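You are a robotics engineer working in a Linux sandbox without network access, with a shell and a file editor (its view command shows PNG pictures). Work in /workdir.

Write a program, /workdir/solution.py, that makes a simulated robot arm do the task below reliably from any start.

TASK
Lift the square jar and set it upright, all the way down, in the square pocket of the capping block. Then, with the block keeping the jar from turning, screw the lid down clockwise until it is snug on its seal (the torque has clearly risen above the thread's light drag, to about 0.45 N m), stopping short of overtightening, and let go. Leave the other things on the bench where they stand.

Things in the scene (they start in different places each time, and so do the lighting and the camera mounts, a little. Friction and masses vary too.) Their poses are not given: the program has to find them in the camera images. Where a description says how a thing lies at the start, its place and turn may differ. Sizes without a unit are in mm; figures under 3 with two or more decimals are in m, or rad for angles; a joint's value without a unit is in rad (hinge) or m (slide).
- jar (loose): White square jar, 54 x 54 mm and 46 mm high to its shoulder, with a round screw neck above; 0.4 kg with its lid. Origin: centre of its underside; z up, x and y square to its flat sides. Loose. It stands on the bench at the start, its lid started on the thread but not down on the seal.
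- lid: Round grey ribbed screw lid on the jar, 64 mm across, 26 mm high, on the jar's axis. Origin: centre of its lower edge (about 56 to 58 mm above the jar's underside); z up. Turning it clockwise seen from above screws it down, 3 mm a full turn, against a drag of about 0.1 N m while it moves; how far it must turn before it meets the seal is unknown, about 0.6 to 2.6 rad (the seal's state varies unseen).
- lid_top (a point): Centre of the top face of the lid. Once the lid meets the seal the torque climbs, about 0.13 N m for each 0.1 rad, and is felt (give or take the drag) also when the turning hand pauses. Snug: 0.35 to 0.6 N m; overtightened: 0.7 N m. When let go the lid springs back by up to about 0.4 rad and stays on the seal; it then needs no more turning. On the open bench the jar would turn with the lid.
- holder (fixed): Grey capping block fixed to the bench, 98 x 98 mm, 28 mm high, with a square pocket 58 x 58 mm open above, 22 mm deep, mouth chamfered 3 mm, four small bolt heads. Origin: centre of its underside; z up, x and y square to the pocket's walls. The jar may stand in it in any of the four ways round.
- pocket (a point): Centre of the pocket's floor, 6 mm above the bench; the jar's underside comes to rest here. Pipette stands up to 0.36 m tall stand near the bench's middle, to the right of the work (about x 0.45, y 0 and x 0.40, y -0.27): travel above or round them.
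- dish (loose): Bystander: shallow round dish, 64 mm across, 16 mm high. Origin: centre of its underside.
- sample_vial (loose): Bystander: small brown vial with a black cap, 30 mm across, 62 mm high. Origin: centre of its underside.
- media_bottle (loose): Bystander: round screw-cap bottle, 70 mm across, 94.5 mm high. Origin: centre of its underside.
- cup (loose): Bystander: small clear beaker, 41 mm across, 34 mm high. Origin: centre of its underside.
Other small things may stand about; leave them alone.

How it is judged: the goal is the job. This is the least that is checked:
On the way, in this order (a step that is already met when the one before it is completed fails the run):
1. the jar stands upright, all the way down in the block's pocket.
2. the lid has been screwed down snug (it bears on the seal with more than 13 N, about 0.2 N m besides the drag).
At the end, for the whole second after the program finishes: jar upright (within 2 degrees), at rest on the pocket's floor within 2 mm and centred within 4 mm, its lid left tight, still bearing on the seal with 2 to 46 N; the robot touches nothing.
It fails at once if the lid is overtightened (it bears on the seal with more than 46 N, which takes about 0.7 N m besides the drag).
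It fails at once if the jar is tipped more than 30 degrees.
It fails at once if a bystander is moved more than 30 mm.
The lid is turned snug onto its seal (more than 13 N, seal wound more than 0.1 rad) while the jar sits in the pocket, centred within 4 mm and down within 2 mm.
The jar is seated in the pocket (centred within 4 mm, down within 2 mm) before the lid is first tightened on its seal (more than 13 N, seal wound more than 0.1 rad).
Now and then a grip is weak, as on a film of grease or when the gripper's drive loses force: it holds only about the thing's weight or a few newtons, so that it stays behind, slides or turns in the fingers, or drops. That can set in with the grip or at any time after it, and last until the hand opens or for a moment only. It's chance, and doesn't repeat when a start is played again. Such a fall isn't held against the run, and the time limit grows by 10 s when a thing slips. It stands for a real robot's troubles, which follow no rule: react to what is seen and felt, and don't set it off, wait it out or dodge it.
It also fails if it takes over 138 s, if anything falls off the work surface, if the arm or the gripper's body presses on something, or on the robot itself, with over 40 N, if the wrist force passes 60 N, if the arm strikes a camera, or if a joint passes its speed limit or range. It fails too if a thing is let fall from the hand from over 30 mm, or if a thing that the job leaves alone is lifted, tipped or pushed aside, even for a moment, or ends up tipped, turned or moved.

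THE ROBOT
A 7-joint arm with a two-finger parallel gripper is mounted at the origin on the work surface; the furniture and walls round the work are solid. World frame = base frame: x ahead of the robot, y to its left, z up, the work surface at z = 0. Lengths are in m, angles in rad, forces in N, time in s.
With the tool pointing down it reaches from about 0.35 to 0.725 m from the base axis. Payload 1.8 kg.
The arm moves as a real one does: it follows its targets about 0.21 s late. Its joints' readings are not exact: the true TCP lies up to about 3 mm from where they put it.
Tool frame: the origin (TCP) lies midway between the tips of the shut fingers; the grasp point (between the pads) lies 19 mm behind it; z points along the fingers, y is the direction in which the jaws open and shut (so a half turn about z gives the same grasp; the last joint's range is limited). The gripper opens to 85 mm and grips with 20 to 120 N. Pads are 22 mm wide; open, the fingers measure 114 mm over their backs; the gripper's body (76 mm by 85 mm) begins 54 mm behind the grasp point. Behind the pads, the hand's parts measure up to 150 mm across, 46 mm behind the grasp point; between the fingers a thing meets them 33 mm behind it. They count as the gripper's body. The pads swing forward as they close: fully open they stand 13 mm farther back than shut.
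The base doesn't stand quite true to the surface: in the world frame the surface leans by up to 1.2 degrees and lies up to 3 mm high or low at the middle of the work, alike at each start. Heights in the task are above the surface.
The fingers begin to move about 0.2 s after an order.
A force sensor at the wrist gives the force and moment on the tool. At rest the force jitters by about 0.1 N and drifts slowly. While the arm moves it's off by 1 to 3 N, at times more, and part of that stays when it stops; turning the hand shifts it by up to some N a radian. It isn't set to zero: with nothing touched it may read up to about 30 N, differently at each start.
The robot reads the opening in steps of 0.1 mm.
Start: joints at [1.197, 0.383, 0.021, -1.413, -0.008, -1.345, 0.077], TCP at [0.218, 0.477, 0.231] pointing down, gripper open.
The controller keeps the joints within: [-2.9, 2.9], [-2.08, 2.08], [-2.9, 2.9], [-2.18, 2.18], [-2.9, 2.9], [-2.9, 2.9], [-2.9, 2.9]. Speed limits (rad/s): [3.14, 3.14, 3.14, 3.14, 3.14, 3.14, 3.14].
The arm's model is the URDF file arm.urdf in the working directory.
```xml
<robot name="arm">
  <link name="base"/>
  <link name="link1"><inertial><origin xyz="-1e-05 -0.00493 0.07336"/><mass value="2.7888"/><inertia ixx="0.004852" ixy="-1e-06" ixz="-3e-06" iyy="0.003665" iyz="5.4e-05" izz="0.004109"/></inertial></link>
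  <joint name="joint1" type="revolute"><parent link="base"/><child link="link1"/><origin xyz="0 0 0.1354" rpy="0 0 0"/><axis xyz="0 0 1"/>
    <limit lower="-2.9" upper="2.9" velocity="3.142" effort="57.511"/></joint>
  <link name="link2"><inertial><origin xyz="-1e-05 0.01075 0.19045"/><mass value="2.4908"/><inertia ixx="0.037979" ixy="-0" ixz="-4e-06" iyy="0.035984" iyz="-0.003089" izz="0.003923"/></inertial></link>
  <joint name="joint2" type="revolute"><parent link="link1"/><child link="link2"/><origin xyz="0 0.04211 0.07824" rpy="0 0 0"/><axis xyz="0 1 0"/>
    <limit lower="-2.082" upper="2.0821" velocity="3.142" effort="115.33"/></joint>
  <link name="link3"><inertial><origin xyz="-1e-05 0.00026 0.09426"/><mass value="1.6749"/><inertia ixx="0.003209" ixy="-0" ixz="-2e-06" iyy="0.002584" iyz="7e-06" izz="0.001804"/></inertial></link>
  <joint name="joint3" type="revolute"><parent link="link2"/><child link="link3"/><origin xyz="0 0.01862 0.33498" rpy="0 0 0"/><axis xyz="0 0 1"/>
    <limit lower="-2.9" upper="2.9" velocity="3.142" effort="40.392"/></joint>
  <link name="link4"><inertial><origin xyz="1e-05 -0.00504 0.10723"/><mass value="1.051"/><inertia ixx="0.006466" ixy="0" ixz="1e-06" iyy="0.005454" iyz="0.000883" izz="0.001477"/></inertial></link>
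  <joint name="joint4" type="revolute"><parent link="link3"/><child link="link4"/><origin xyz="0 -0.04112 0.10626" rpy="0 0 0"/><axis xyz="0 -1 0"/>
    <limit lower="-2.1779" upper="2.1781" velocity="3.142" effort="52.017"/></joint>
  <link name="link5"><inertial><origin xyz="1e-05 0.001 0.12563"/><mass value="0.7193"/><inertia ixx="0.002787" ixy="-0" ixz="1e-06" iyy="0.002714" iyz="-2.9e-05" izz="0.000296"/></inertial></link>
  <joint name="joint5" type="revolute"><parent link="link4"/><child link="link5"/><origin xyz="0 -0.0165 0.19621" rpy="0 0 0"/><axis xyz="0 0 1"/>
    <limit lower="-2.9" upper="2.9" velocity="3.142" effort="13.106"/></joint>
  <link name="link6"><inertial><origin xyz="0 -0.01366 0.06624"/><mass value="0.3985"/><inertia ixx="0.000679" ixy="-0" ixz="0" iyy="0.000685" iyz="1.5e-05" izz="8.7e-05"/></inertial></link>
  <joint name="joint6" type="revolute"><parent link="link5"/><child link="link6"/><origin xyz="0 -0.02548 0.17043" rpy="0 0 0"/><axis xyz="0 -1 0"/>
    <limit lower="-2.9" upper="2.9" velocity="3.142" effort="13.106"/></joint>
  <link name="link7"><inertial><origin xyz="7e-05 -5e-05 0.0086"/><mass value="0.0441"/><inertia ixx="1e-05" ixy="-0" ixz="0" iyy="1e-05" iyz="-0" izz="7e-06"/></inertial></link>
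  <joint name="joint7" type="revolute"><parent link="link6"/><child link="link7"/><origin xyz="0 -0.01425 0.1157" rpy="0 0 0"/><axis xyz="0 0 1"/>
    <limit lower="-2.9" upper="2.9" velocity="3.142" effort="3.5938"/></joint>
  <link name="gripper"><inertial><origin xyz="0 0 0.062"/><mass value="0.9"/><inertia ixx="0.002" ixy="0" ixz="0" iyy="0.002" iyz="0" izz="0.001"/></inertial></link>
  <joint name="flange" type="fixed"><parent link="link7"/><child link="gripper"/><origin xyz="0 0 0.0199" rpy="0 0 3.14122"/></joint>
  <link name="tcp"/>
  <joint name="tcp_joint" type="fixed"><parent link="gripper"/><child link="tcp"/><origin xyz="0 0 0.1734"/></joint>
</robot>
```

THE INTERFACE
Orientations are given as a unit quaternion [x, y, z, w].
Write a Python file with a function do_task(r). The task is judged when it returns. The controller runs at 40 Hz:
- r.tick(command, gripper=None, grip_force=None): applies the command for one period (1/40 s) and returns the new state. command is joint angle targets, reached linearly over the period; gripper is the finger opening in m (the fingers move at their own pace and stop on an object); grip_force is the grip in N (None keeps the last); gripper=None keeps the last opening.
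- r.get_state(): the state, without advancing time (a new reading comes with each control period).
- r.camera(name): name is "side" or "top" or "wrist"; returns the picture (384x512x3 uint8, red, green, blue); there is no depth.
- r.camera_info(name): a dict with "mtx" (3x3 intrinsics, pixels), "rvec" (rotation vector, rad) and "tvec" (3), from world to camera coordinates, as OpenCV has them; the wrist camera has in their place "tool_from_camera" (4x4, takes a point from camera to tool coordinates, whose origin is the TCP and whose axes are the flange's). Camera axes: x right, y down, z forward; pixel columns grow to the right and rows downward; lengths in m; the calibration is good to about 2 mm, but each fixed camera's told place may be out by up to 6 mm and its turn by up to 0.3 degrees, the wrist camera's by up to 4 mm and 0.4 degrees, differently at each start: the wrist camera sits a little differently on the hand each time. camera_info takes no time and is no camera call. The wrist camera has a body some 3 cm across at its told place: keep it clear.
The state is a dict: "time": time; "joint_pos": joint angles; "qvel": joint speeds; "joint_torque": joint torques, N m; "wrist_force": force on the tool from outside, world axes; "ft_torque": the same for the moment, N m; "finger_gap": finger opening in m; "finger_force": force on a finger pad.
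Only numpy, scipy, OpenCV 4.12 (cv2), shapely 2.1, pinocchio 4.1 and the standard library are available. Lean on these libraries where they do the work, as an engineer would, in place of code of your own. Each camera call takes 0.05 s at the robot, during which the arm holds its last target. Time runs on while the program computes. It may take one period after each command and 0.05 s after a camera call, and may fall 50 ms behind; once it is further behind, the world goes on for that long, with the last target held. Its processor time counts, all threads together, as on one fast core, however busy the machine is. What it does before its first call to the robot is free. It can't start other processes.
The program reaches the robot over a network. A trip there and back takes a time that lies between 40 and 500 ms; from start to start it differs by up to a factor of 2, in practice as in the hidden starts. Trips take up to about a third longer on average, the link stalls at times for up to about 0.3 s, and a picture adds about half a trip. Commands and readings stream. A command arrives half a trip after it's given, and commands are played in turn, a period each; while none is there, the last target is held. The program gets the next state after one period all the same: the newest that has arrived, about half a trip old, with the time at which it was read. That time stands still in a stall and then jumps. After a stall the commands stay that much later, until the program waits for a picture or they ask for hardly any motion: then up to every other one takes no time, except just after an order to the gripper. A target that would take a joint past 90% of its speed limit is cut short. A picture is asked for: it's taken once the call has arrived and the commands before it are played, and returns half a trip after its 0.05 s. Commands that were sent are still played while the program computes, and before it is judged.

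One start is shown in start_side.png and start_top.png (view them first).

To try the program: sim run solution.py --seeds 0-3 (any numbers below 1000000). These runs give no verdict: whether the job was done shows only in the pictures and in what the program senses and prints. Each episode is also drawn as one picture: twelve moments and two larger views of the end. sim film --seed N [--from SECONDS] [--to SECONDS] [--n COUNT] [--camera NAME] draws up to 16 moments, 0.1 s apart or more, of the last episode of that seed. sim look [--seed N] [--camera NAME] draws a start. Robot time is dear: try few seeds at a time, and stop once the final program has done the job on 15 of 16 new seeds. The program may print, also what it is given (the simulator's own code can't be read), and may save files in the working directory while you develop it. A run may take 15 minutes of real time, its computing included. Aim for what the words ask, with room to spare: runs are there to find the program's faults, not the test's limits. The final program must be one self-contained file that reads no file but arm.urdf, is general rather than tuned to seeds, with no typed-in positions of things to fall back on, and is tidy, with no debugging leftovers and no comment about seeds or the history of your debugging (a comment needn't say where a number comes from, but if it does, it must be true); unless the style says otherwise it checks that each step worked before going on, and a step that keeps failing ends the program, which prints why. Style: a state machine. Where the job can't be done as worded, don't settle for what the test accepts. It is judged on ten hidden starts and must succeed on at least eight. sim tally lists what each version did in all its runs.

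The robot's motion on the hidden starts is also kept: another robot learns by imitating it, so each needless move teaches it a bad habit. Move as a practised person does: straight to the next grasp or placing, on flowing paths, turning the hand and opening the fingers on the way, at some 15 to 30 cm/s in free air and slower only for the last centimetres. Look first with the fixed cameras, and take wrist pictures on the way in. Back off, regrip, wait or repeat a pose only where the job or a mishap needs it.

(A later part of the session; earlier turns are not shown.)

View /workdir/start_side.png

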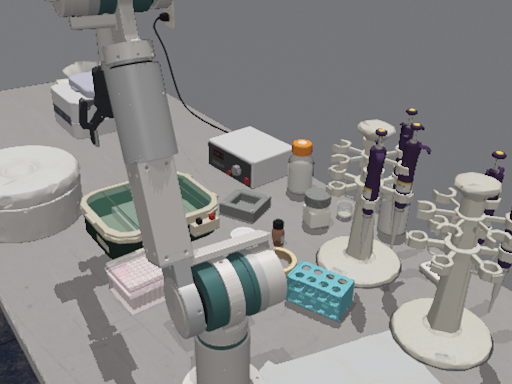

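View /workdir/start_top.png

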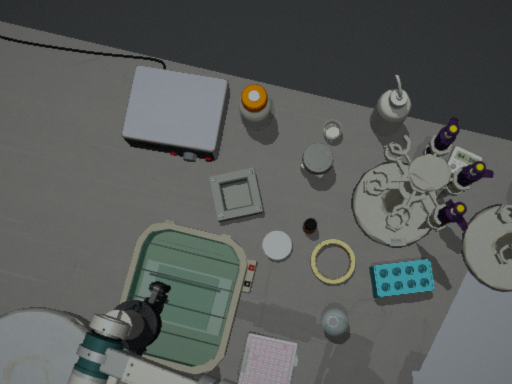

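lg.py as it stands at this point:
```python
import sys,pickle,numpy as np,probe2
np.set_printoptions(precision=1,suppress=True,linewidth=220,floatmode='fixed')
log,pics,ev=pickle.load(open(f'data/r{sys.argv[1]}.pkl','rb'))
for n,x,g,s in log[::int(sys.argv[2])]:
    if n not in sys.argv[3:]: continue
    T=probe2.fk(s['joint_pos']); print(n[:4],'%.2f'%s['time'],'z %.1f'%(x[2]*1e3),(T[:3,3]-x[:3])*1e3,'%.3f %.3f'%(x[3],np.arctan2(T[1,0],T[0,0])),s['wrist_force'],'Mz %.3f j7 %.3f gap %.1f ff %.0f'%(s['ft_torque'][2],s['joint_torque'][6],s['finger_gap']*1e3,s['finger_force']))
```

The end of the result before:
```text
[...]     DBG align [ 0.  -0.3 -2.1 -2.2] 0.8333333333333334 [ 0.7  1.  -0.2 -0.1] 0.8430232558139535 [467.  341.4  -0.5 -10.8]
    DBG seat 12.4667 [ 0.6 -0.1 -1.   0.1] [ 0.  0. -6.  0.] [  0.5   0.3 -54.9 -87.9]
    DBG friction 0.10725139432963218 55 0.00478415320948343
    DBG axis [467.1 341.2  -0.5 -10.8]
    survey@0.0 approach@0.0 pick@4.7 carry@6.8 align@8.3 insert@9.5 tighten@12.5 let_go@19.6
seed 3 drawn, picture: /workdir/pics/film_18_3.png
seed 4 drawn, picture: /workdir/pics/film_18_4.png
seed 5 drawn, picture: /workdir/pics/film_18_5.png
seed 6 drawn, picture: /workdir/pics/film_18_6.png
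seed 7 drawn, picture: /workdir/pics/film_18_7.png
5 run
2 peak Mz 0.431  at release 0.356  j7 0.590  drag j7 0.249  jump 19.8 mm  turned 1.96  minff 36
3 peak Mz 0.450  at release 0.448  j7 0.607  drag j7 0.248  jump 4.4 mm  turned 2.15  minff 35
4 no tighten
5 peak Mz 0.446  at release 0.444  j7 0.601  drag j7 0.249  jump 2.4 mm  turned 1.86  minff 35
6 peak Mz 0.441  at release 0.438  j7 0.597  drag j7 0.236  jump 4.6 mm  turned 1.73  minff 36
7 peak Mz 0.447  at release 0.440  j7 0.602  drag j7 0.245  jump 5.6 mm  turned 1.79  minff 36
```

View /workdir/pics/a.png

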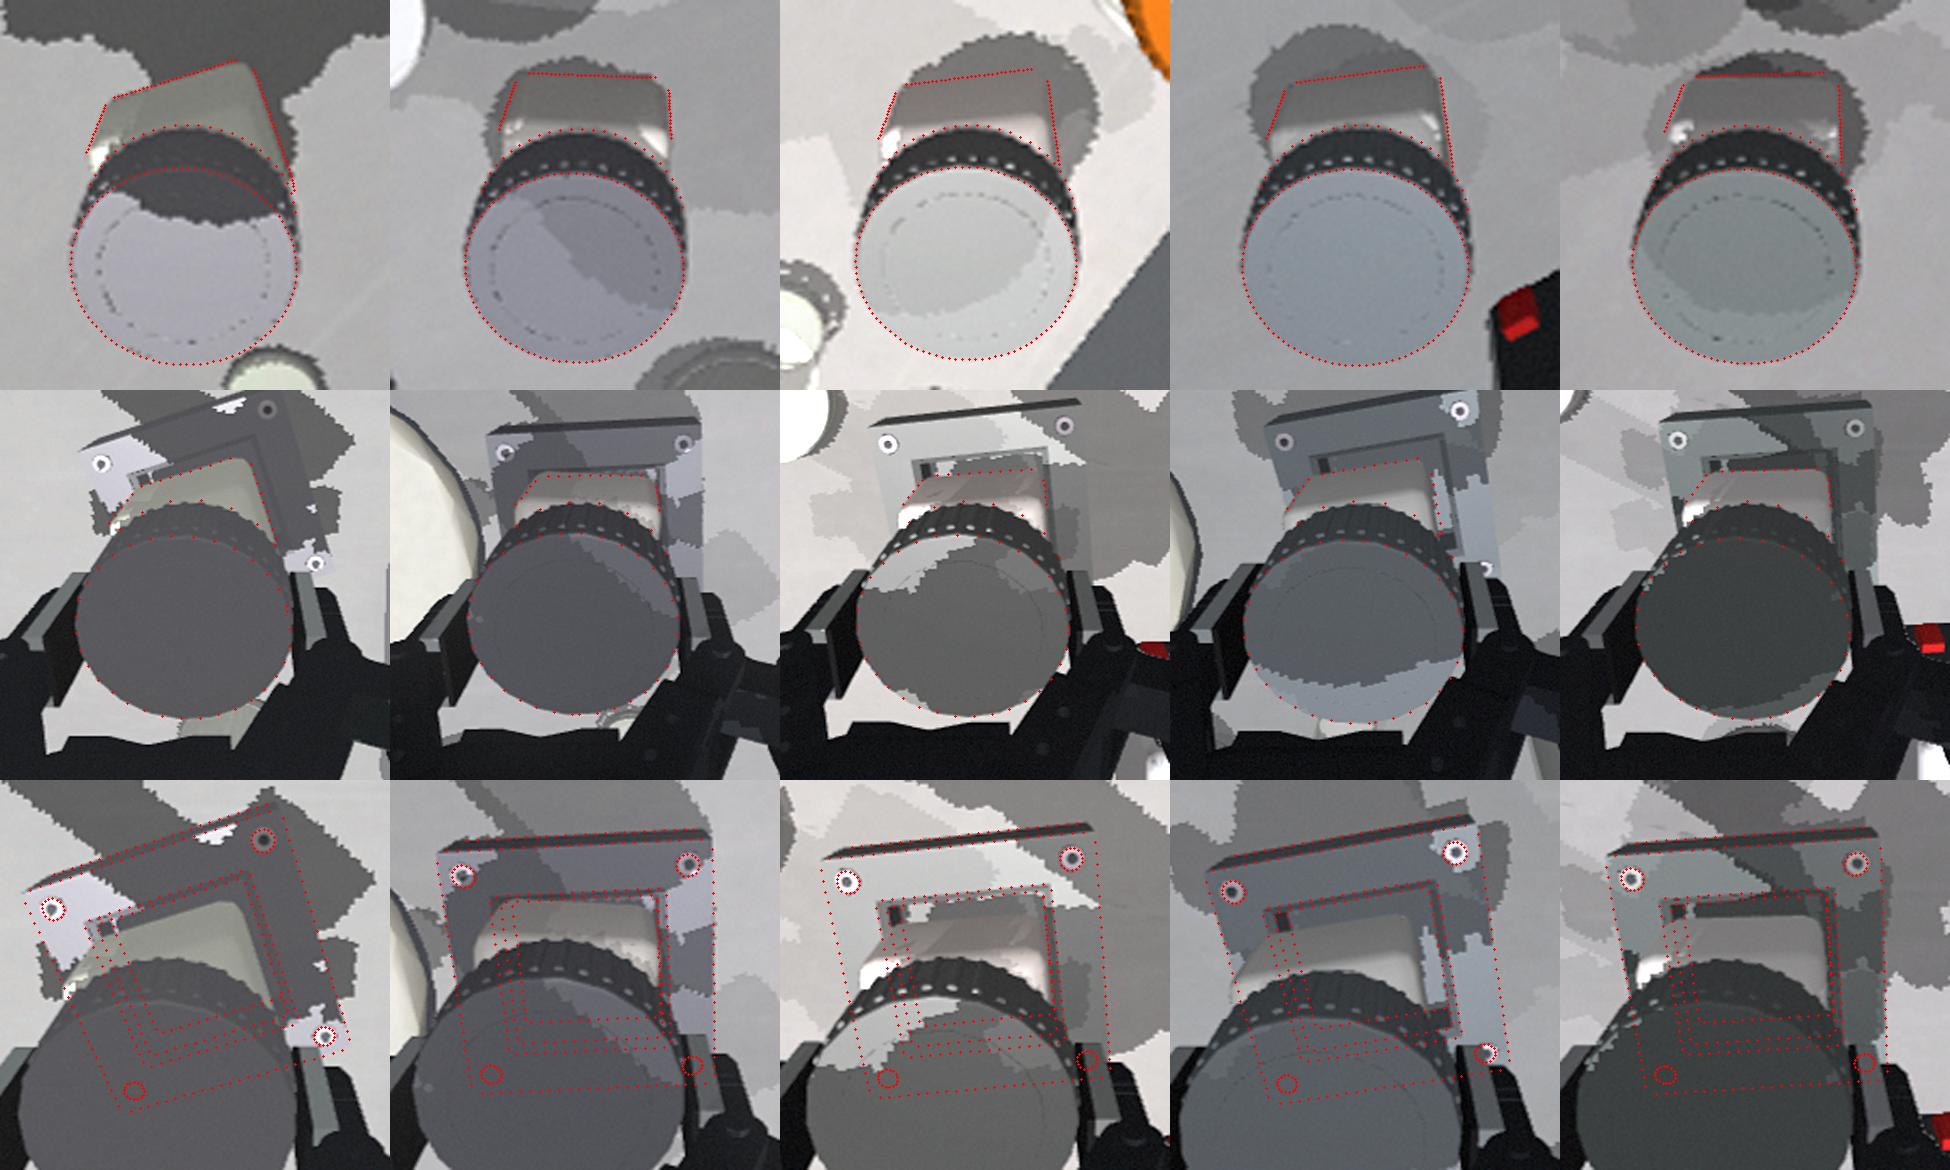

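```bash
cd /workdir; python3 lg.py 4 4 pick carry align insert | cut -c1-95| head -130; echo; python3 lg.py 6 4 align insert | cut -c1-95| head -45
python3 - <<'E'
import pickle,cv2,numpy as np,probe2
ims=[]
for s in (4,6):
    log,pics,ev=pickle.load(open(f'data/r{s}.pkl','rb'))
    for p in pics:
        if p[4]=='align': ims.append(cv2.resize(np.clip(p[1][110:340,130:330]*1.6,0,255).astype('u1'),None,fx=3,fy=3,interpolation=cv2.INTER_CUBIC)); T=probe2.fk(p[3]['joint_pos']); print(p[3]['time'],T[:3,3],T[:3,2],p[3]['qvel'])
cv2.imwrite('pics/a.png',np.vstack([np.hstack(ims[:3]),np.hstack(ims[3:6])])[...,::-1])
E
```

View /workdir/pics/a.png

```text
pick 4.78 z 169.4 [-1.1  1.0  0.5] 2.462 2.464 [-0.1 -2.2 -1.5] Mz -0.018 j7 0.023 gap 85.4 ff 
pick 4.88 z 165.8 [-4.9  4.0  4.1] 2.462 2.463 [-0.1 -2.1 -1.9] Mz -0.031 j7 0.069 gap 85.4 ff 
pick 5.09 z 158.1 [-13.1  10.6  11.8] 2.462 2.462 [-0.3 -1.8 -2.2] Mz -0.017 j7 0.105 gap 85.4 
pick 5.19 z 145.7 [-25.5  20.8  24.2] 2.462 2.462 [ 0.2 -1.9 -2.0] Mz -0.026 j7 0.105 gap 85.4 
pick 5.29 z 128.1 [-40.5  33.0  41.9] 2.462 2.462 [ 0.1 -1.9 -1.7] Mz -0.020 j7 0.110 gap 85.4 
pick 5.37 z 106.7 [-52.1  42.5  63.2] 2.462 2.462 [ 0.2 -1.8 -2.2] Mz -0.031 j7 0.104 gap 85.4 
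pick 5.45 z 86.8 [-54.6  44.6  83.2] 2.462 2.462 [-0.1 -1.8 -2.4] Mz -0.020 j7 0.079 gap 85.4 f
pick 5.55 z 72.9 [-54.1  43.9  96.2] 2.462 2.461 [-0.3 -1.8 -2.0] Mz -0.022 j7 -0.106 gap 85.4 
pick 5.68 z 62.6 [-48.6  39.4 102.0] 2.462 2.462 [-0.1 -1.6 -0.9] Mz -0.023 j7 -0.102 gap 85.4 
pick 5.77 z 54.7 [-40.4  34.6 104.1] 2.462 2.462 [-0.4 -2.4 -1.1] Mz -0.024 j7 -0.105 gap 85.4 
pick 5.84 z 52.3 [-30.9  28.1  98.2] 2.462 2.462 [-1.0 -1.9 -1.0] Mz -0.015 j7 -0.105 gap 85.4 
pick 5.94 z 52.3 [-17.7  16.5  82.0] 2.462 2.461 [ 0.1 -2.7 -2.4] Mz -0.030 j7 -0.105 gap 85.4 
pick 6.08 z 52.3 [-2.3  1.8 56.0] 2.462 2.453 [ 0.3 -1.9 -2.2] Mz -0.029 j7 -0.112 gap 85.4 ff 
pick 6.17 z 52.3 [ 2.1 -2.6 39.8] 2.462 2.452 [ 0.1 -2.1 -3.7] Mz -0.031 j7 -0.101 gap 85.4 ff 
pick 6.17 z 52.3 [ 2.1 -2.6 39.8] 2.462 2.452 [ 0.1 -2.1 -3.7] Mz -0.031 j7 -0.101 gap 85.4 ff 
pick 6.25 z 52.3 [ 2.5 -2.7 28.9] 2.462 2.455 [-0.4 -2.3 -1.9] Mz -0.021 j7 -0.100 gap 85.4 ff 
pick 6.35 z 52.3 [ 2.1 -2.1 17.9] 2.462 2.457 [-1.3 -2.8 -2.4] Mz -0.026 j7 -0.109 gap 85.4 ff 
pick 6.56 z 52.3 [-0.3  0.6  3.3] 2.462 2.461 [-0.2 -1.1 -2.0] Mz -0.014 j7 -0.097 gap 85.4 ff 
pick 6.64 z 52.3 [ 0.3 -0.3  1.7] 2.462 2.462 [ 0.2 -2.5 -1.8] Mz -0.030 j7 -0.096 gap 85.4 ff 
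pick 6.76 z 52.3 [0.1 0.0 0.7] 2.462 2.462 [ 0.2 -2.0 -2.3] Mz -0.020 j7 -0.103 gap 70.9 ff 0
pick 6.86 z 52.3 [0.9 1.2 0.8] 2.462 2.459 [ 0.3 -0.6  5.2] Mz -0.029 j7 -0.114 gap 63.0 ff 36
carr 6.96 z 52.4 [0.9 1.1 0.8] 2.462 2.459 [-0.0 -1.5  4.1] Mz -0.028 j7 -0.106 gap 63.0 ff 35
carr 7.08 z 55.3 [ 0.9  1.2 -2.1] 2.462 2.459 [ 0.2 -1.6  1.8] Mz -0.033 j7 -0.111 gap 63.0 ff 
carr 7.16 z 64.8 [  0.9   1.4 -11.6] 2.462 2.459 [ 0.2 -1.5  2.8] Mz -0.031 j7 -0.103 gap 63.0 
carr 7.20 z 81.2 [  1.2   2.8 -28.0] 2.466 2.459 [ 0.4 -1.5  2.7] Mz -0.026 j7 -0.109 gap 63.0 
carr 7.30 z 99.3 [  2.8  12.1 -46.1] 2.490 2.459 [ 1.0 -1.1  3.6] Mz -0.029 j7 -0.106 gap 63.0 
carr 7.48 z 103.0 [  7.0  35.9 -49.8] 2.551 2.459 [ 0.9 -1.0  4.3] Mz -0.049 j7 -0.127 gap 63.0
carr 7.56 z 102.2 [ 11.5  61.7 -49.0] 2.618 2.459 [ 1.0 -0.7  3.9] Mz -0.051 j7 -0.134 gap 63.0
carr 7.62 z 100.7 [ 16.1  87.4 -47.6] 2.684 2.459 [ 1.4 -0.7  3.7] Mz -0.057 j7 -0.130 gap 63.0
carr 7.72 z 99.0 [ 19.6 111.8 -45.8] 2.750 2.461 [ 1.9 -0.5  3.3] Mz -0.034 j7 -0.120 gap 63.0 
carr 7.76 z 97.4 [ 22.3 132.6 -44.2] 2.806 2.461 [ 2.4 -1.5  0.1] Mz -0.035 j7 -0.112 gap 63.0 
carr 7.84 z 96.1 [ 22.4 146.8 -42.4] 2.846 2.460 [ 1.0 -1.9 -6.5] Mz -0.022 j7 -0.105 gap 63.0 
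carr 7.94 z 95.4 [ 20.2 154.8 -34.6] 2.869 2.460 [-1.9 -1.3 -8.1] Mz -0.029 j7 -0.108 gap 63.0 
carr 8.16 z 95.2 [ 26.4 145.8   0.9] 2.877 2.513 [ 2.6 -1.5 -4.6] Mz -0.022 j7 -0.118 gap 63.0 
alig 8.26 z 95.1 [ 23.4 123.1   5.9] 2.877 2.567 [ 1.4 -1.0 -5.1] Mz -0.019 j7 -0.109 gap 63.0 
alig 8.37 z 95.1 [19.1 96.9  6.8] 2.877 2.634 [-0.6 -0.5 -6.1] Mz -0.017 j7 -0.108 gap 63.0 ff 
alig 8.47 z 95.1 [15.1 71.2  6.2] 2.877 2.700 [-0.7 -0.3 -5.7] Mz -0.025 j7 -0.106 gap 63.0 ff 
alig 8.59 z 95.1 [ 9.1 40.3  4.6] 2.877 2.777 [-0.5 -3.0 -7.0] Mz -0.018 j7 -0.097 gap 63.0 ff 
alig 8.69 z 95.1 [ 6.9 18.7  3.4] 2.877 2.824 [ 2.5 -3.1 -6.8] Mz -0.020 j7 -0.092 gap 63.0 ff 
inse 9.57 z 95.1 [0.3 8.0 1.0] 2.877 2.883 [ 3.6  5.4 -4.8] Mz -0.010 j7 -0.094 gap 63.0 ff 35
inse 9.68 z 94.8 [-0.0  7.7  1.4] 2.880 2.883 [ 3.6  5.6 -4.9] Mz -0.022 j7 -0.097 gap 63.0 ff 
inse 9.79 z 92.2 [-1.2  6.2  3.9] 2.894 2.883 [ 3.6  5.5 -4.9] Mz -0.011 j7 -0.096 gap 63.0 ff 
inse 9.89 z 87.6 [-1.8  5.5  8.6] 2.901 2.883 [ 3.5  5.5 -4.9] Mz -0.016 j7 -0.109 gap 63.0 ff 
inse 10.00 z 82.6 [-1.8  5.5 13.6] 2.901 2.883 [ 3.3  5.4 -4.9] Mz -0.014 j7 -0.090 gap 63.0 ff
inse 10.10 z 77.6 [-1.8  5.5 18.6] 2.901 2.883 [ 3.7  5.6 -4.9] Mz -0.013 j7 -0.103 gap 63.0 ff
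inse 10.20 z 72.6 [-1.8  5.5 23.6] 2.901 2.883 [ 3.5  5.7 -5.0] Mz -0.012 j7 -0.104 gap 63.0 ff
inse 10.30 z 67.7 [-1.9  5.5 28.5] 2.901 2.884 [ 3.2  5.5 -4.8] Mz -0.026 j7 -0.109 gap 63.0 ff
inse 10.40 z 64.4 [-1.6  5.6 31.7] 2.901 2.883 [ 1.8  5.2 -4.5] Mz -0.089 j7 -0.184 gap 63.0 ff
inse 10.50 z 62.4 [-0.5  5.5 32.3] 2.901 2.889 [ 0.9  3.5 -5.0] Mz -0.136 j7 -0.243 gap 63.0 ff
inse 10.61 z 61.2 [ 0.8  2.8 28.8] 2.901 2.899 [ 1.6  1.1 -6.8] Mz -0.067 j7 -0.162 gap 63.0 ff
inse 10.71 z 60.9 [ 0.3 -1.7 23.2] 2.901 2.903 [ 1.9 -1.8 -6.4] Mz -0.023 j7 -0.098 gap 63.0 ff
inse 10.80 z 60.5 [-0.1 -2.8 19.6] 2.901 2.899 [-0.0 -0.5  3.0] Mz -0.072 j7 -0.105 gap 63.0 ff
inse 10.90 z 60.4 [ 1.4 -2.3 19.0] 2.901 2.905 [-3.0  0.5 15.3] Mz -0.092 j7 -0.163 gap 63.0 ff
inse 10.97 z 63.1 [ 2.8 -2.1 15.9] 2.901 2.906 [-3.9  1.5 25.0] Mz -0.020 j7 -0.095 gap 63.0 ff
inse 11.07 z 72.1 [ 3.3 -1.4  6.3] 2.901 2.907 [-8.5  2.0 37.7] Mz -0.041 j7 -0.072 gap 63.0 ff
inse 11.22 z 85.0 [ 4.0 -0.9 -7.2] 2.901 2.908 [-9.3  1.7 38.0] Mz -0.022 j7 -0.047 gap 63.0 ff
inse 11.32 z 93.1 [  4.3  -0.6 -15.5] 2.901 2.909 [-12.0   1.6  42.5] Mz -0.046 j7 -0.035 gap 6
inse 11.38 z 95.1 [  4.4  -0.5 -17.6] 2.901 2.909 [-13.1   1.9  44.4] Mz -0.044 j7 -0.024 gap 6
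alig 11.48 z 95.1 [  5.1  -0.0 -18.2] 2.901 2.910 [-11.9   2.1  42.8] Mz -0.032 j7 -0.025 gap 6
alig 11.59 z 95.1 [  5.2  -0.0 -18.2] 2.901 2.910 [-12.2   1.8  42.8] Mz -0.031 j7 -0.006 gap 6
alig 11.69 z 95.1 [  5.1  -0.1 -18.1] 2.901 2.911 [-9.0  2.4 37.3] Mz -0.041 j7 -0.050 gap 63.1
alig 11.80 z 95.1 [  3.9  -0.9 -17.4] 2.901 2.912 [-1.7  2.4 25.6] Mz -0.031 j7 -0.097 gap 63.0
alig 11.90 z 95.1 [  2.5  -2.4 -15.9] 2.901 2.914 [ 2.9 -1.9 -2.9] Mz -0.016 j7 -0.117 gap 63.0
inse 12.82 z 95.1 [2.0 4.9 2.7] 2.901 2.897 [ 2.6  5.3 -6.4] Mz -0.072 j7 -0.178 gap 63.0 ff 39
inse 12.93 z 95.0 [1.7 5.2 2.8] 2.897 2.897 [ 2.4  5.3 -6.3] Mz -0.073 j7 -0.187 gap 63.0 ff 39
inse 12.97 z 94.2 [-0.5  6.8  3.7] 2.879 2.897 [ 2.7  5.3 -6.2] Mz -0.077 j7 -0.181 gap 63.0 ff
inse 13.07 z 92.5 [-3.1  8.7  5.4] 2.856 2.897 [ 2.7  5.0 -6.4] Mz -0.081 j7 -0.179 gap 63.0 ff
inse 13.22 z 88.9 [-4.8  9.8  8.9] 2.842 2.897 [ 2.6  5.0 -6.5] Mz -0.082 j7 -0.176 gap 63.0 ff
inse 13.32 z 84.0 [-4.9  9.9 13.9] 2.841 2.897 [ 2.5  5.2 -6.2] Mz -0.078 j7 -0.172 gap 63.0 ff
inse 13.44 z 79.0 [-4.9  9.9 18.9] 2.841 2.897 [ 2.8  5.2 -6.2] Mz -0.076 j7 -0.144 gap 63.0 ff
inse 13.53 z 74.0 [-4.8  9.9 23.9] 2.841 2.896 [ 2.5  4.9 -7.7] Mz -0.056 j7 0.056 gap 63.0 ff 
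inse 13.56 z 69.2 [-4.7  9.8 28.8] 2.841 2.894 [ 2.4  4.5 -7.9] Mz -0.087 j7 0.044 gap 63.0 ff 
inse 13.66 z 66.2 [-4.0  9.7 32.3] 2.841 2.880 [ 0.7  4.5 -7.0] Mz -0.141 j7 -0.015 gap 63.0 ff
inse 13.78 z 64.2 [-0.9  8.9 33.9] 2.841 2.861 [ 2.0  5.9 -4.5] Mz -0.124 j7 -0.008 gap 63.0 ff
inse 13.88 z 63.2 [ 1.6  8.1 32.4] 2.841 2.852 [ 3.1  6.0 -4.7] Mz -0.104 j7 0.010 gap 63.0 ff 
inse 13.96 z 63.0 [ 2.6  7.1 30.4] 2.841 2.847 [ 1.4  3.3 -7.6] Mz -0.101 j7 0.010 gap 63.0 ff 
inse 14.06 z 62.6 [ 5.0  3.4 27.2] 2.841 2.850 [ 1.9  1.1 -5.7] Mz -0.024 j7 -0.030 gap 63.0 ff
inse 14.23 z 62.2 [ 3.0 -4.2 17.8] 2.841 2.850 [-2.5 -1.0  9.5] Mz 0.003 j7 0.023 gap 63.0 ff 4
inse 14.32 z 63.0 [ 5.4 -4.2 16.6] 2.841 2.860 [-5.4 -3.0 24.4] Mz -0.039 j7 0.070 gap 63.0 ff 
inse 14.38 z 68.6 [ 5.9 -4.9 10.9] 2.841 2.854 [-7.0 -2.1 31.3] Mz 0.103 j7 0.086 gap 63.0 ff 4
inse 14.48 z 80.5 [ 6.4 -4.9 -1.1] 2.841 2.853 [-8.1 -2.3 35.1] Mz -0.010 j7 0.106 gap 63.0 ff 
inse 14.63 z 91.9 [ 10.6  -4.9 -12.5] 2.841 2.851 [-6.6 -1.6 33.9] Mz 0.009 j7 0.128 gap 63.0 f
inse 14.73 z 96.7 [ 10.7  -5.0 -17.3] 2.841 2.851 [-7.3 -1.8 35.4] Mz 0.012 j7 0.132 gap 63.0 f
inse 14.83 z 97.2 [ 10.7  -5.0 -17.8] 2.841 2.851 [-7.4 -2.1 35.5] Mz 0.012 j7 0.139 gap 63.0 f
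alig 14.93 z 97.2 [ 10.7  -5.0 -17.8] 2.841 2.851 [-7.3 -2.0 35.2] Mz 0.008 j7 0.148 gap 63.0 f
alig 15.03 z 97.2 [ 10.7  -5.0 -17.8] 2.841 2.851 [-6.8 -2.3 34.7] Mz 0.001 j7 0.134 gap 63.0 f
alig 15.14 z 97.2 [  9.7  -4.0 -17.5] 2.841 2.853 [ 1.0 -0.8 18.1] Mz -0.022 j7 0.075 gap 63.0 
alig 15.24 z 97.2 [  2.6  -2.9 -16.7] 2.841 2.837 [ 1.3 -1.9 -4.5] Mz -0.031 j7 -0.013 gap 63.0
inse 15.98 z 97.2 [-3.2 -0.6 -9.6] 2.841 2.843 [  8.6  -3.2 -36.3] Mz 0.447 j7 0.471 gap 63.0 f
inse 16.14 z 97.2 [-3.1 -0.7 -9.6] 2.841 2.842 [  8.2  -3.3 -36.4] Mz 0.434 j7 0.452 gap 63.0 f
inse 16.24 z 96.7 [-1.6 -1.7 -9.0] 2.833 2.842 [  8.3  -3.0 -36.3] Mz 0.441 j7 0.454 gap 63.0 f
inse 16.32 z 94.9 [ 1.6 -3.6 -7.3] 2.816 2.842 [  8.5  -3.5 -36.5] Mz 0.435 j7 0.462 gap 63.0 f
inse 16.42 z 91.4 [ 3.9 -5.1 -3.8] 2.804 2.842 [  8.2  -3.2 -36.3] Mz 0.438 j7 0.461 gap 63.0 f
inse 16.53 z 86.6 [ 4.4 -5.4  1.0] 2.801 2.842 [  8.4  -3.3 -36.4] Mz 0.439 j7 0.460 gap 63.0 f
inse 16.63 z 81.6 [ 4.4 -5.4  6.0] 2.801 2.842 [  8.6  -3.1 -36.4] Mz 0.434 j7 0.466 gap 63.0 f
inse 16.72 z 76.6 [ 4.4 -5.4 11.0] 2.801 2.842 [  8.3  -2.9 -36.4] Mz 0.443 j7 0.501 gap 63.0 f
inse 16.81 z 71.6 [ 4.5 -5.4 16.0] 2.801 2.841 [  9.0  -3.5 -37.4] Mz 0.482 j7 0.693 gap 62.9 f
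inse 16.91 z 66.9 [ 1.1 -1.4 21.3] 2.801 2.815 [ -0.2  -3.1 -30.6] Mz -0.060 j7 0.107 gap 62.9 
inse 17.06 z 64.7 [ 2.4  3.3 27.3] 2.801 2.810 [ 1.7  3.0 -6.5] Mz -0.088 j7 0.026 gap 62.9 ff 
inse 17.14 z 66.2 [ 5.2  2.7 27.0] 2.801 2.812 [ 3.8  3.0 -4.1] Mz -0.019 j7 0.111 gap 62.9 ff 
inse 17.24 z 73.5 [ 2.3  1.9 15.9] 2.801 2.814 [ 1.7  0.2 -6.8] Mz -0.023 j7 0.094 gap 62.9 ff 
inse 17.33 z 85.5 [ 2.2 -1.5 -0.3] 2.801 2.813 [ 1.7 -1.0 -5.7] Mz -0.012 j7 0.108 gap 62.9 ff 
inse 17.43 z 93.5 [  0.6  -2.9 -13.8] 2.801 2.805 [-2.8 -1.8  5.8] Mz 0.020 j7 0.158 gap 63.0 f
inse 17.56 z 95.4 [  3.6  -2.0 -16.6] 2.801 2.796 [-5.3 -0.2 26.5] Mz -0.085 j7 0.047 gap 63.0 
alig 17.66 z 95.5 [  4.8  -1.4 -17.3] 2.801 2.799 [-7.6 -1.3 33.0] Mz -0.019 j7 0.069 gap 63.0 
alig 17.76 z 95.5 [  5.2  -1.5 -17.2] 2.801 2.800 [-7.4 -1.7 32.4] Mz -0.022 j7 0.067 gap 63.0 
alig 17.86 z 95.5 [  4.7  -1.3 -16.9] 2.801 2.800 [-0.8 -0.8 12.2] Mz -0.011 j7 0.039 gap 63.0 
alig 17.96 z 95.5 [  1.0  -2.5 -15.1] 2.801 2.798 [ 1.8 -1.4 -5.6] Mz -0.019 j7 -0.107 gap 62.9
alig 18.06 z 95.5 [ -4.8  -2.4 -10.9] 2.801 2.796 [ 0.1 -1.8 -6.1] Mz -0.028 j7 -0.102 gap 62.9
inse 18.95 z 95.5 [-3.2  0.5 -7.1] 2.801 2.797 [  6.4  -2.2 -31.4] Mz 0.295 j7 0.423 gap 62.9 f
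inse 19.05 z 95.1 [-3.2  0.5 -6.8] 2.805 2.797 [  6.6  -2.3 -31.4] Mz 0.296 j7 0.426 gap 62.9 f
inse 19.11 z 92.6 [-3.4  0.4 -4.3] 2.825 2.797 [  6.5  -2.1 -31.7] Mz 0.300 j7 0.431 gap 62.9 f
inse 19.19 z 88.1 [-3.5  0.4  0.3] 2.835 2.797 [  6.5  -1.9 -31.6] Mz 0.295 j7 0.432 gap 62.9 f
inse 19.29 z 83.1 [-3.4  0.4  5.3] 2.835 2.797 [  6.6  -2.2 -31.6] Mz 0.303 j7 0.430 gap 62.9 f
inse 19.46 z 78.1 [-3.5  0.4 10.3] 2.835 2.797 [  6.2  -1.7 -31.8] Mz 0.299 j7 0.430 gap 62.9 f
inse 19.52 z 73.1 [-3.4  0.4 15.3] 2.835 2.797 [  6.5  -2.0 -31.6] Mz 0.301 j7 0.428 gap 62.9 f
inse 19.62 z 68.2 [-3.5  0.4 20.2] 2.835 2.797 [  6.5  -1.9 -31.5] Mz 0.309 j7 0.292 gap 62.9 f
inse 19.74 z 64.7 [-3.9  0.7 23.7] 2.835 2.804 [  3.3  -2.5 -29.4] Mz 0.138 j7 0.046 gap 62.9 f
inse 19.84 z 62.7 [-3.5  2.1 26.1] 2.835 2.808 [  0.8  -0.5 -21.7] Mz -0.042 j7 -0.101 gap 62.9
inse 19.93 z 61.9 [-0.4  3.0 28.6] 2.835 2.827 [ 0.5  2.3 -5.1] Mz -0.017 j7 -0.116 gap 62.9 ff
inse 20.02 z 64.5 [ 4.2  0.6 24.4] 2.835 2.838 [ 1.9 -1.0 -5.9] Mz -0.035 j7 -0.112 gap 62.9 ff
inse 20.16 z 73.5 [3.3 0.1 7.7] 2.835 2.837 [ 1.8 -1.0 -5.0] Mz -0.027 j7 -0.105 gap 62.9 ff 42
inse 20.26 z 86.1 [ 2.7  0.1 -7.4] 2.835 2.853 [-3.9 -0.9 18.0] Mz -0.007 j7 0.081 gap 63.0 ff 
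inse 20.36 z 93.6 [  3.4   0.0 -15.6] 2.835 2.852 [-9.6 -1.9 33.7] Mz 0.016 j7 0.104 gap 63.0 f
inse 20.46 z 95.2 [  3.7  -0.1 -17.2] 2.835 2.851 [-11.2  -2.0  36.0] Mz 0.012 j7 0.107 gap 63.

alig 7.48 z 94.6 [ 2.2 73.3  4.4] 2.880 2.687 [-7.6  1.0 -5.1] Mz 0.223 j7 -0.112 gap 63.1 ff 3
alig 7.55 z 94.6 [ 1.6 56.0  3.7] 2.880 2.731 [-10.4   1.2  -5.4] Mz 0.245 j7 -0.116 gap 63.1 f
alig 7.64 z 94.6 [ 2.1 35.0  2.5] 2.880 2.780 [-8.3  2.5 -6.5] Mz 0.257 j7 -0.101 gap 63.1 ff 3
alig 7.77 z 94.6 [ 3.0 12.5  1.7] 2.880 2.833 [-8.5  0.9 -3.7] Mz 0.251 j7 -0.109 gap 63.1 ff 3
alig 7.86 z 94.6 [1.5 6.0 0.8] 2.880 2.855 [-9.5  2.7 -4.8] Mz 0.275 j7 -0.106 gap 63.1 ff 35
inse 8.60 z 94.6 [-0.4  1.0 -0.0] 2.880 2.881 [-9.6  2.6 -4.3] Mz 0.267 j7 -0.104 gap 63.1 ff 3
inse 8.73 z 94.5 [-0.0  0.6  0.2] 2.879 2.880 [-9.2  2.3 -4.1] Mz 0.273 j7 -0.098 gap 63.1 ff 3
inse 8.81 z 91.9 [0.4 2.1 2.7] 2.876 2.880 [-9.6  2.4 -4.5] Mz 0.269 j7 -0.086 gap 63.1 ff 35
inse 8.91 z 87.2 [0.6 2.9 7.4] 2.874 2.880 [-9.4  2.0 -4.3] Mz 0.261 j7 -0.081 gap 63.1 ff 35
inse 8.97 z 82.2 [ 0.6  2.9 12.4] 2.874 2.880 [-9.4  2.3 -4.4] Mz 0.267 j7 -0.090 gap 63.1 ff 3
inse 9.07 z 77.2 [ 0.6  2.9 17.4] 2.874 2.880 [-9.2  2.1 -4.3] Mz 0.265 j7 -0.082 gap 63.1 ff 3
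inse 9.22 z 72.2 [ 0.5  2.7 22.1] 2.874 2.879 [-9.2  1.9 -4.5] Mz 0.253 j7 -0.061 gap 63.1 ff 3
inse 9.32 z 67.3 [ 0.3  1.7 25.7] 2.874 2.878 [-8.8  1.8 -4.6] Mz 0.253 j7 0.048 gap 63.1 ff 35
inse 9.43 z 63.8 [ 0.7  0.6 27.3] 2.874 2.876 [-8.9  1.5 -4.1] Mz 0.246 j7 0.099 gap 63.1 ff 35
inse 9.50 z 61.8 [ 0.8  0.5 26.3] 2.874 2.875 [-9.2  1.6 -4.6] Mz 0.252 j7 0.104 gap 63.1 ff 35
inse 9.60 z 60.5 [ 0.3  0.4 22.2] 2.874 2.874 [-9.2  2.2 -4.3] Mz 0.261 j7 0.097 gap 63.1 ff 35
inse 9.70 z 60.3 [ 1.1  0.3 18.8] 2.874 2.864 [-11.7   2.7   8.2] Mz 0.213 j7 0.054 gap 63.1 ff
inse 9.81 z 61.0 [ 1.8  1.5 17.0] 2.874 2.867 [-18.5   4.8  32.3] Mz 0.271 j7 -0.040 gap 63.1 f
inse 9.91 z 66.7 [ 2.1  2.1 10.9] 2.874 2.867 [-22.4   4.8  40.1] Mz 0.263 j7 -0.014 gap 63.1 f
inse 9.98 z 78.5 [ 2.2  2.0 -1.0] 2.874 2.867 [-22.9   4.3  39.4] Mz 0.268 j7 0.015 gap 63.1 ff
inse 10.12 z 89.5 [  2.7   2.8 -12.8] 2.874 2.869 [-25.0   4.9  46.1] Mz 0.278 j7 0.022 gap 63.
inse 10.22 z 94.0 [  2.8   2.9 -17.3] 2.874 2.869 [-25.7   4.4  48.8] Mz 0.264 j7 0.041 gap 63.
inse 10.33 z 94.4 [  2.9   2.9 -17.7] 2.874 2.869 [-26.0   4.3  48.6] Mz 0.277 j7 0.041 gap 63.
alig 10.39 z 94.4 [  2.9   2.9 -17.7] 2.874 2.869 [-25.2   4.4  45.8] Mz 0.263 j7 0.024 gap 63.
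alig 10.48 z 94.4 [  2.2   2.1 -17.1] 2.874 2.869 [-19.0   5.8  36.4] Mz 0.281 j7 -0.023 gap 63
alig 10.62 z 94.4 [  1.2   0.1 -15.3] 2.874 2.872 [-8.6  2.0 -3.1] Mz 0.257 j7 -0.103 gap 63.1 
alig 10.70 z 94.4 [ -3.2  -1.2 -12.5] 2.874 2.871 [-8.8  1.4 -5.1] Mz 0.267 j7 -0.105 gap 63.1 
inse 11.32 z 94.4 [-0.6 -0.9 -0.2] 2.874 2.874 [-9.2  1.9 -4.0] Mz 0.255 j7 -0.098 gap 63.1 ff 
inse 11.40 z 94.3 [-0.6 -0.7 -0.1] 2.874 2.874 [-9.5  2.1 -4.4] Mz 0.255 j7 -0.114 gap 63.1 ff 
inse 11.57 z 92.6 [ 0.1 -1.9  1.8] 2.877 2.874 [-8.9  1.5 -4.5] Mz 0.251 j7 -0.096 gap 63.1 ff 
inse 11.71 z 88.0 [ 0.1 -2.6  6.3] 2.879 2.873 [-9.1  2.1 -4.2] Mz 0.253 j7 -0.108 gap 63.1 ff 
inse 11.79 z 83.0 [ 0.4 -3.0 11.4] 2.879 2.874 [-9.2  1.8 -4.3] Mz 0.245 j7 -0.103 gap 63.1 ff 
inse 11.88 z 78.0 [ 0.3 -2.8 16.4] 2.879 2.874 [-9.2  2.0 -4.3] Mz 0.248 j7 -0.110 gap 63.1 ff 
inse 11.96 z 73.0 [ 0.3 -2.7 21.3] 2.879 2.873 [-9.4  1.7 -4.8] Mz 0.257 j7 -0.098 gap 63.1 ff 
inse 12.06 z 68.1 [ 1.1 -2.6 26.3] 2.879 2.874 [-10.0   1.7  -4.2] Mz 0.269 j7 -0.094 gap 63.1 
inse 12.15 z 64.2 [ 1.6 -1.3 30.2] 2.879 2.875 [-9.2  1.9 -4.5] Mz 0.261 j7 -0.066 gap 63.1 ff 
inse 12.22 z 62.1 [ 1.9 -0.3 31.7] 2.879 2.876 [-9.7  2.2 -4.0] Mz 0.260 j7 -0.054 gap 63.1 ff 
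inse 12.39 z 60.5 [ 3.1  1.0 26.9] 2.879 2.878 [-9.4  2.4 -4.0] Mz 0.265 j7 0.039 gap 63.1 ff 3
inse 12.51 z 60.2 [ 0.9  0.4 20.4] 2.879 2.879 [-9.5  2.0 -4.4] Mz 0.251 j7 0.112 gap 63.1 ff 3
inse 12.59 z 59.8 [ 0.5  0.2 16.2] 2.879 2.878 [-8.5  1.2 -4.4] Mz 0.252 j7 0.092 gap 63.1 ff 3
inse 12.69 z 59.4 [ 0.3  0.2 12.1] 2.879 2.878 [-10.5   1.9  -4.8] Mz 0.258 j7 0.096 gap 63.1 f
inse 12.80 z 59.0 [ 0.2 -0.0  8.2] 2.879 2.879 [-10.2   2.0  -4.6] Mz 0.256 j7 0.098 gap 63.1 f
inse 12.90 z 58.6 [0.0 0.1 5.6] 2.879 2.878 [-9.8  2.7 -4.8] Mz 0.264 j7 0.099 gap 63.1 ff 36
inse 12.93 z 58.2 [0.1 0.0 5.2] 2.879 2.879 [-9.3  2.4 -4.4] Mz 0.263 j7 0.097 gap 63.1 ff 36
inse 13.03 z 57.8 [ 0.1 -0.2  3.8] 2.879 2.879 [-9.6  2.0 -5.3] Mz 0.263 j7 0.104 gap 63.1 ff 3
9.5 [0.4906 0.158  0.0962] [ 0.0021  0.0127 -0.9999] [ 0.0007 -0.0013 -0.0006  0.0012  0.0021  0.0019 -0.0005]
12.7083 [0.4945 0.1574 0.0979] [ 0.0076  0.0073 -0.9999] [ 0.001  -0.0022  0.0003 -0.0021 -0.      0.0012  0.0003]
15.9833 [0.4962 0.1469 0.0876] [-0.0132  0.0059 -0.9999] [-0.0029 -0.0002  0.0027  0.0008  0.0009  0.0018 -0.0002]
18.8583 [0.4886 0.1527 0.0884] [-0.012   0.008  -0.9999] [ 0.001  -0.0007 -0.0007 -0.0023 -0.      0.0006  0.001 ]
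8.525 [0.4775 0.1979 0.0946] [-0.0005  0.0004 -1.    ] [ 0.0042 -0.0009  0.0002 -0.0012 -0.0147 -0.0014 -0.0022]
11.325 [0.4767 0.1933 0.0942] [-0.0022 -0.002  -1.    ] [-0.0001 -0.0013  0.0009  0.0019 -0.0166 -0.0022 -0.0028]
```

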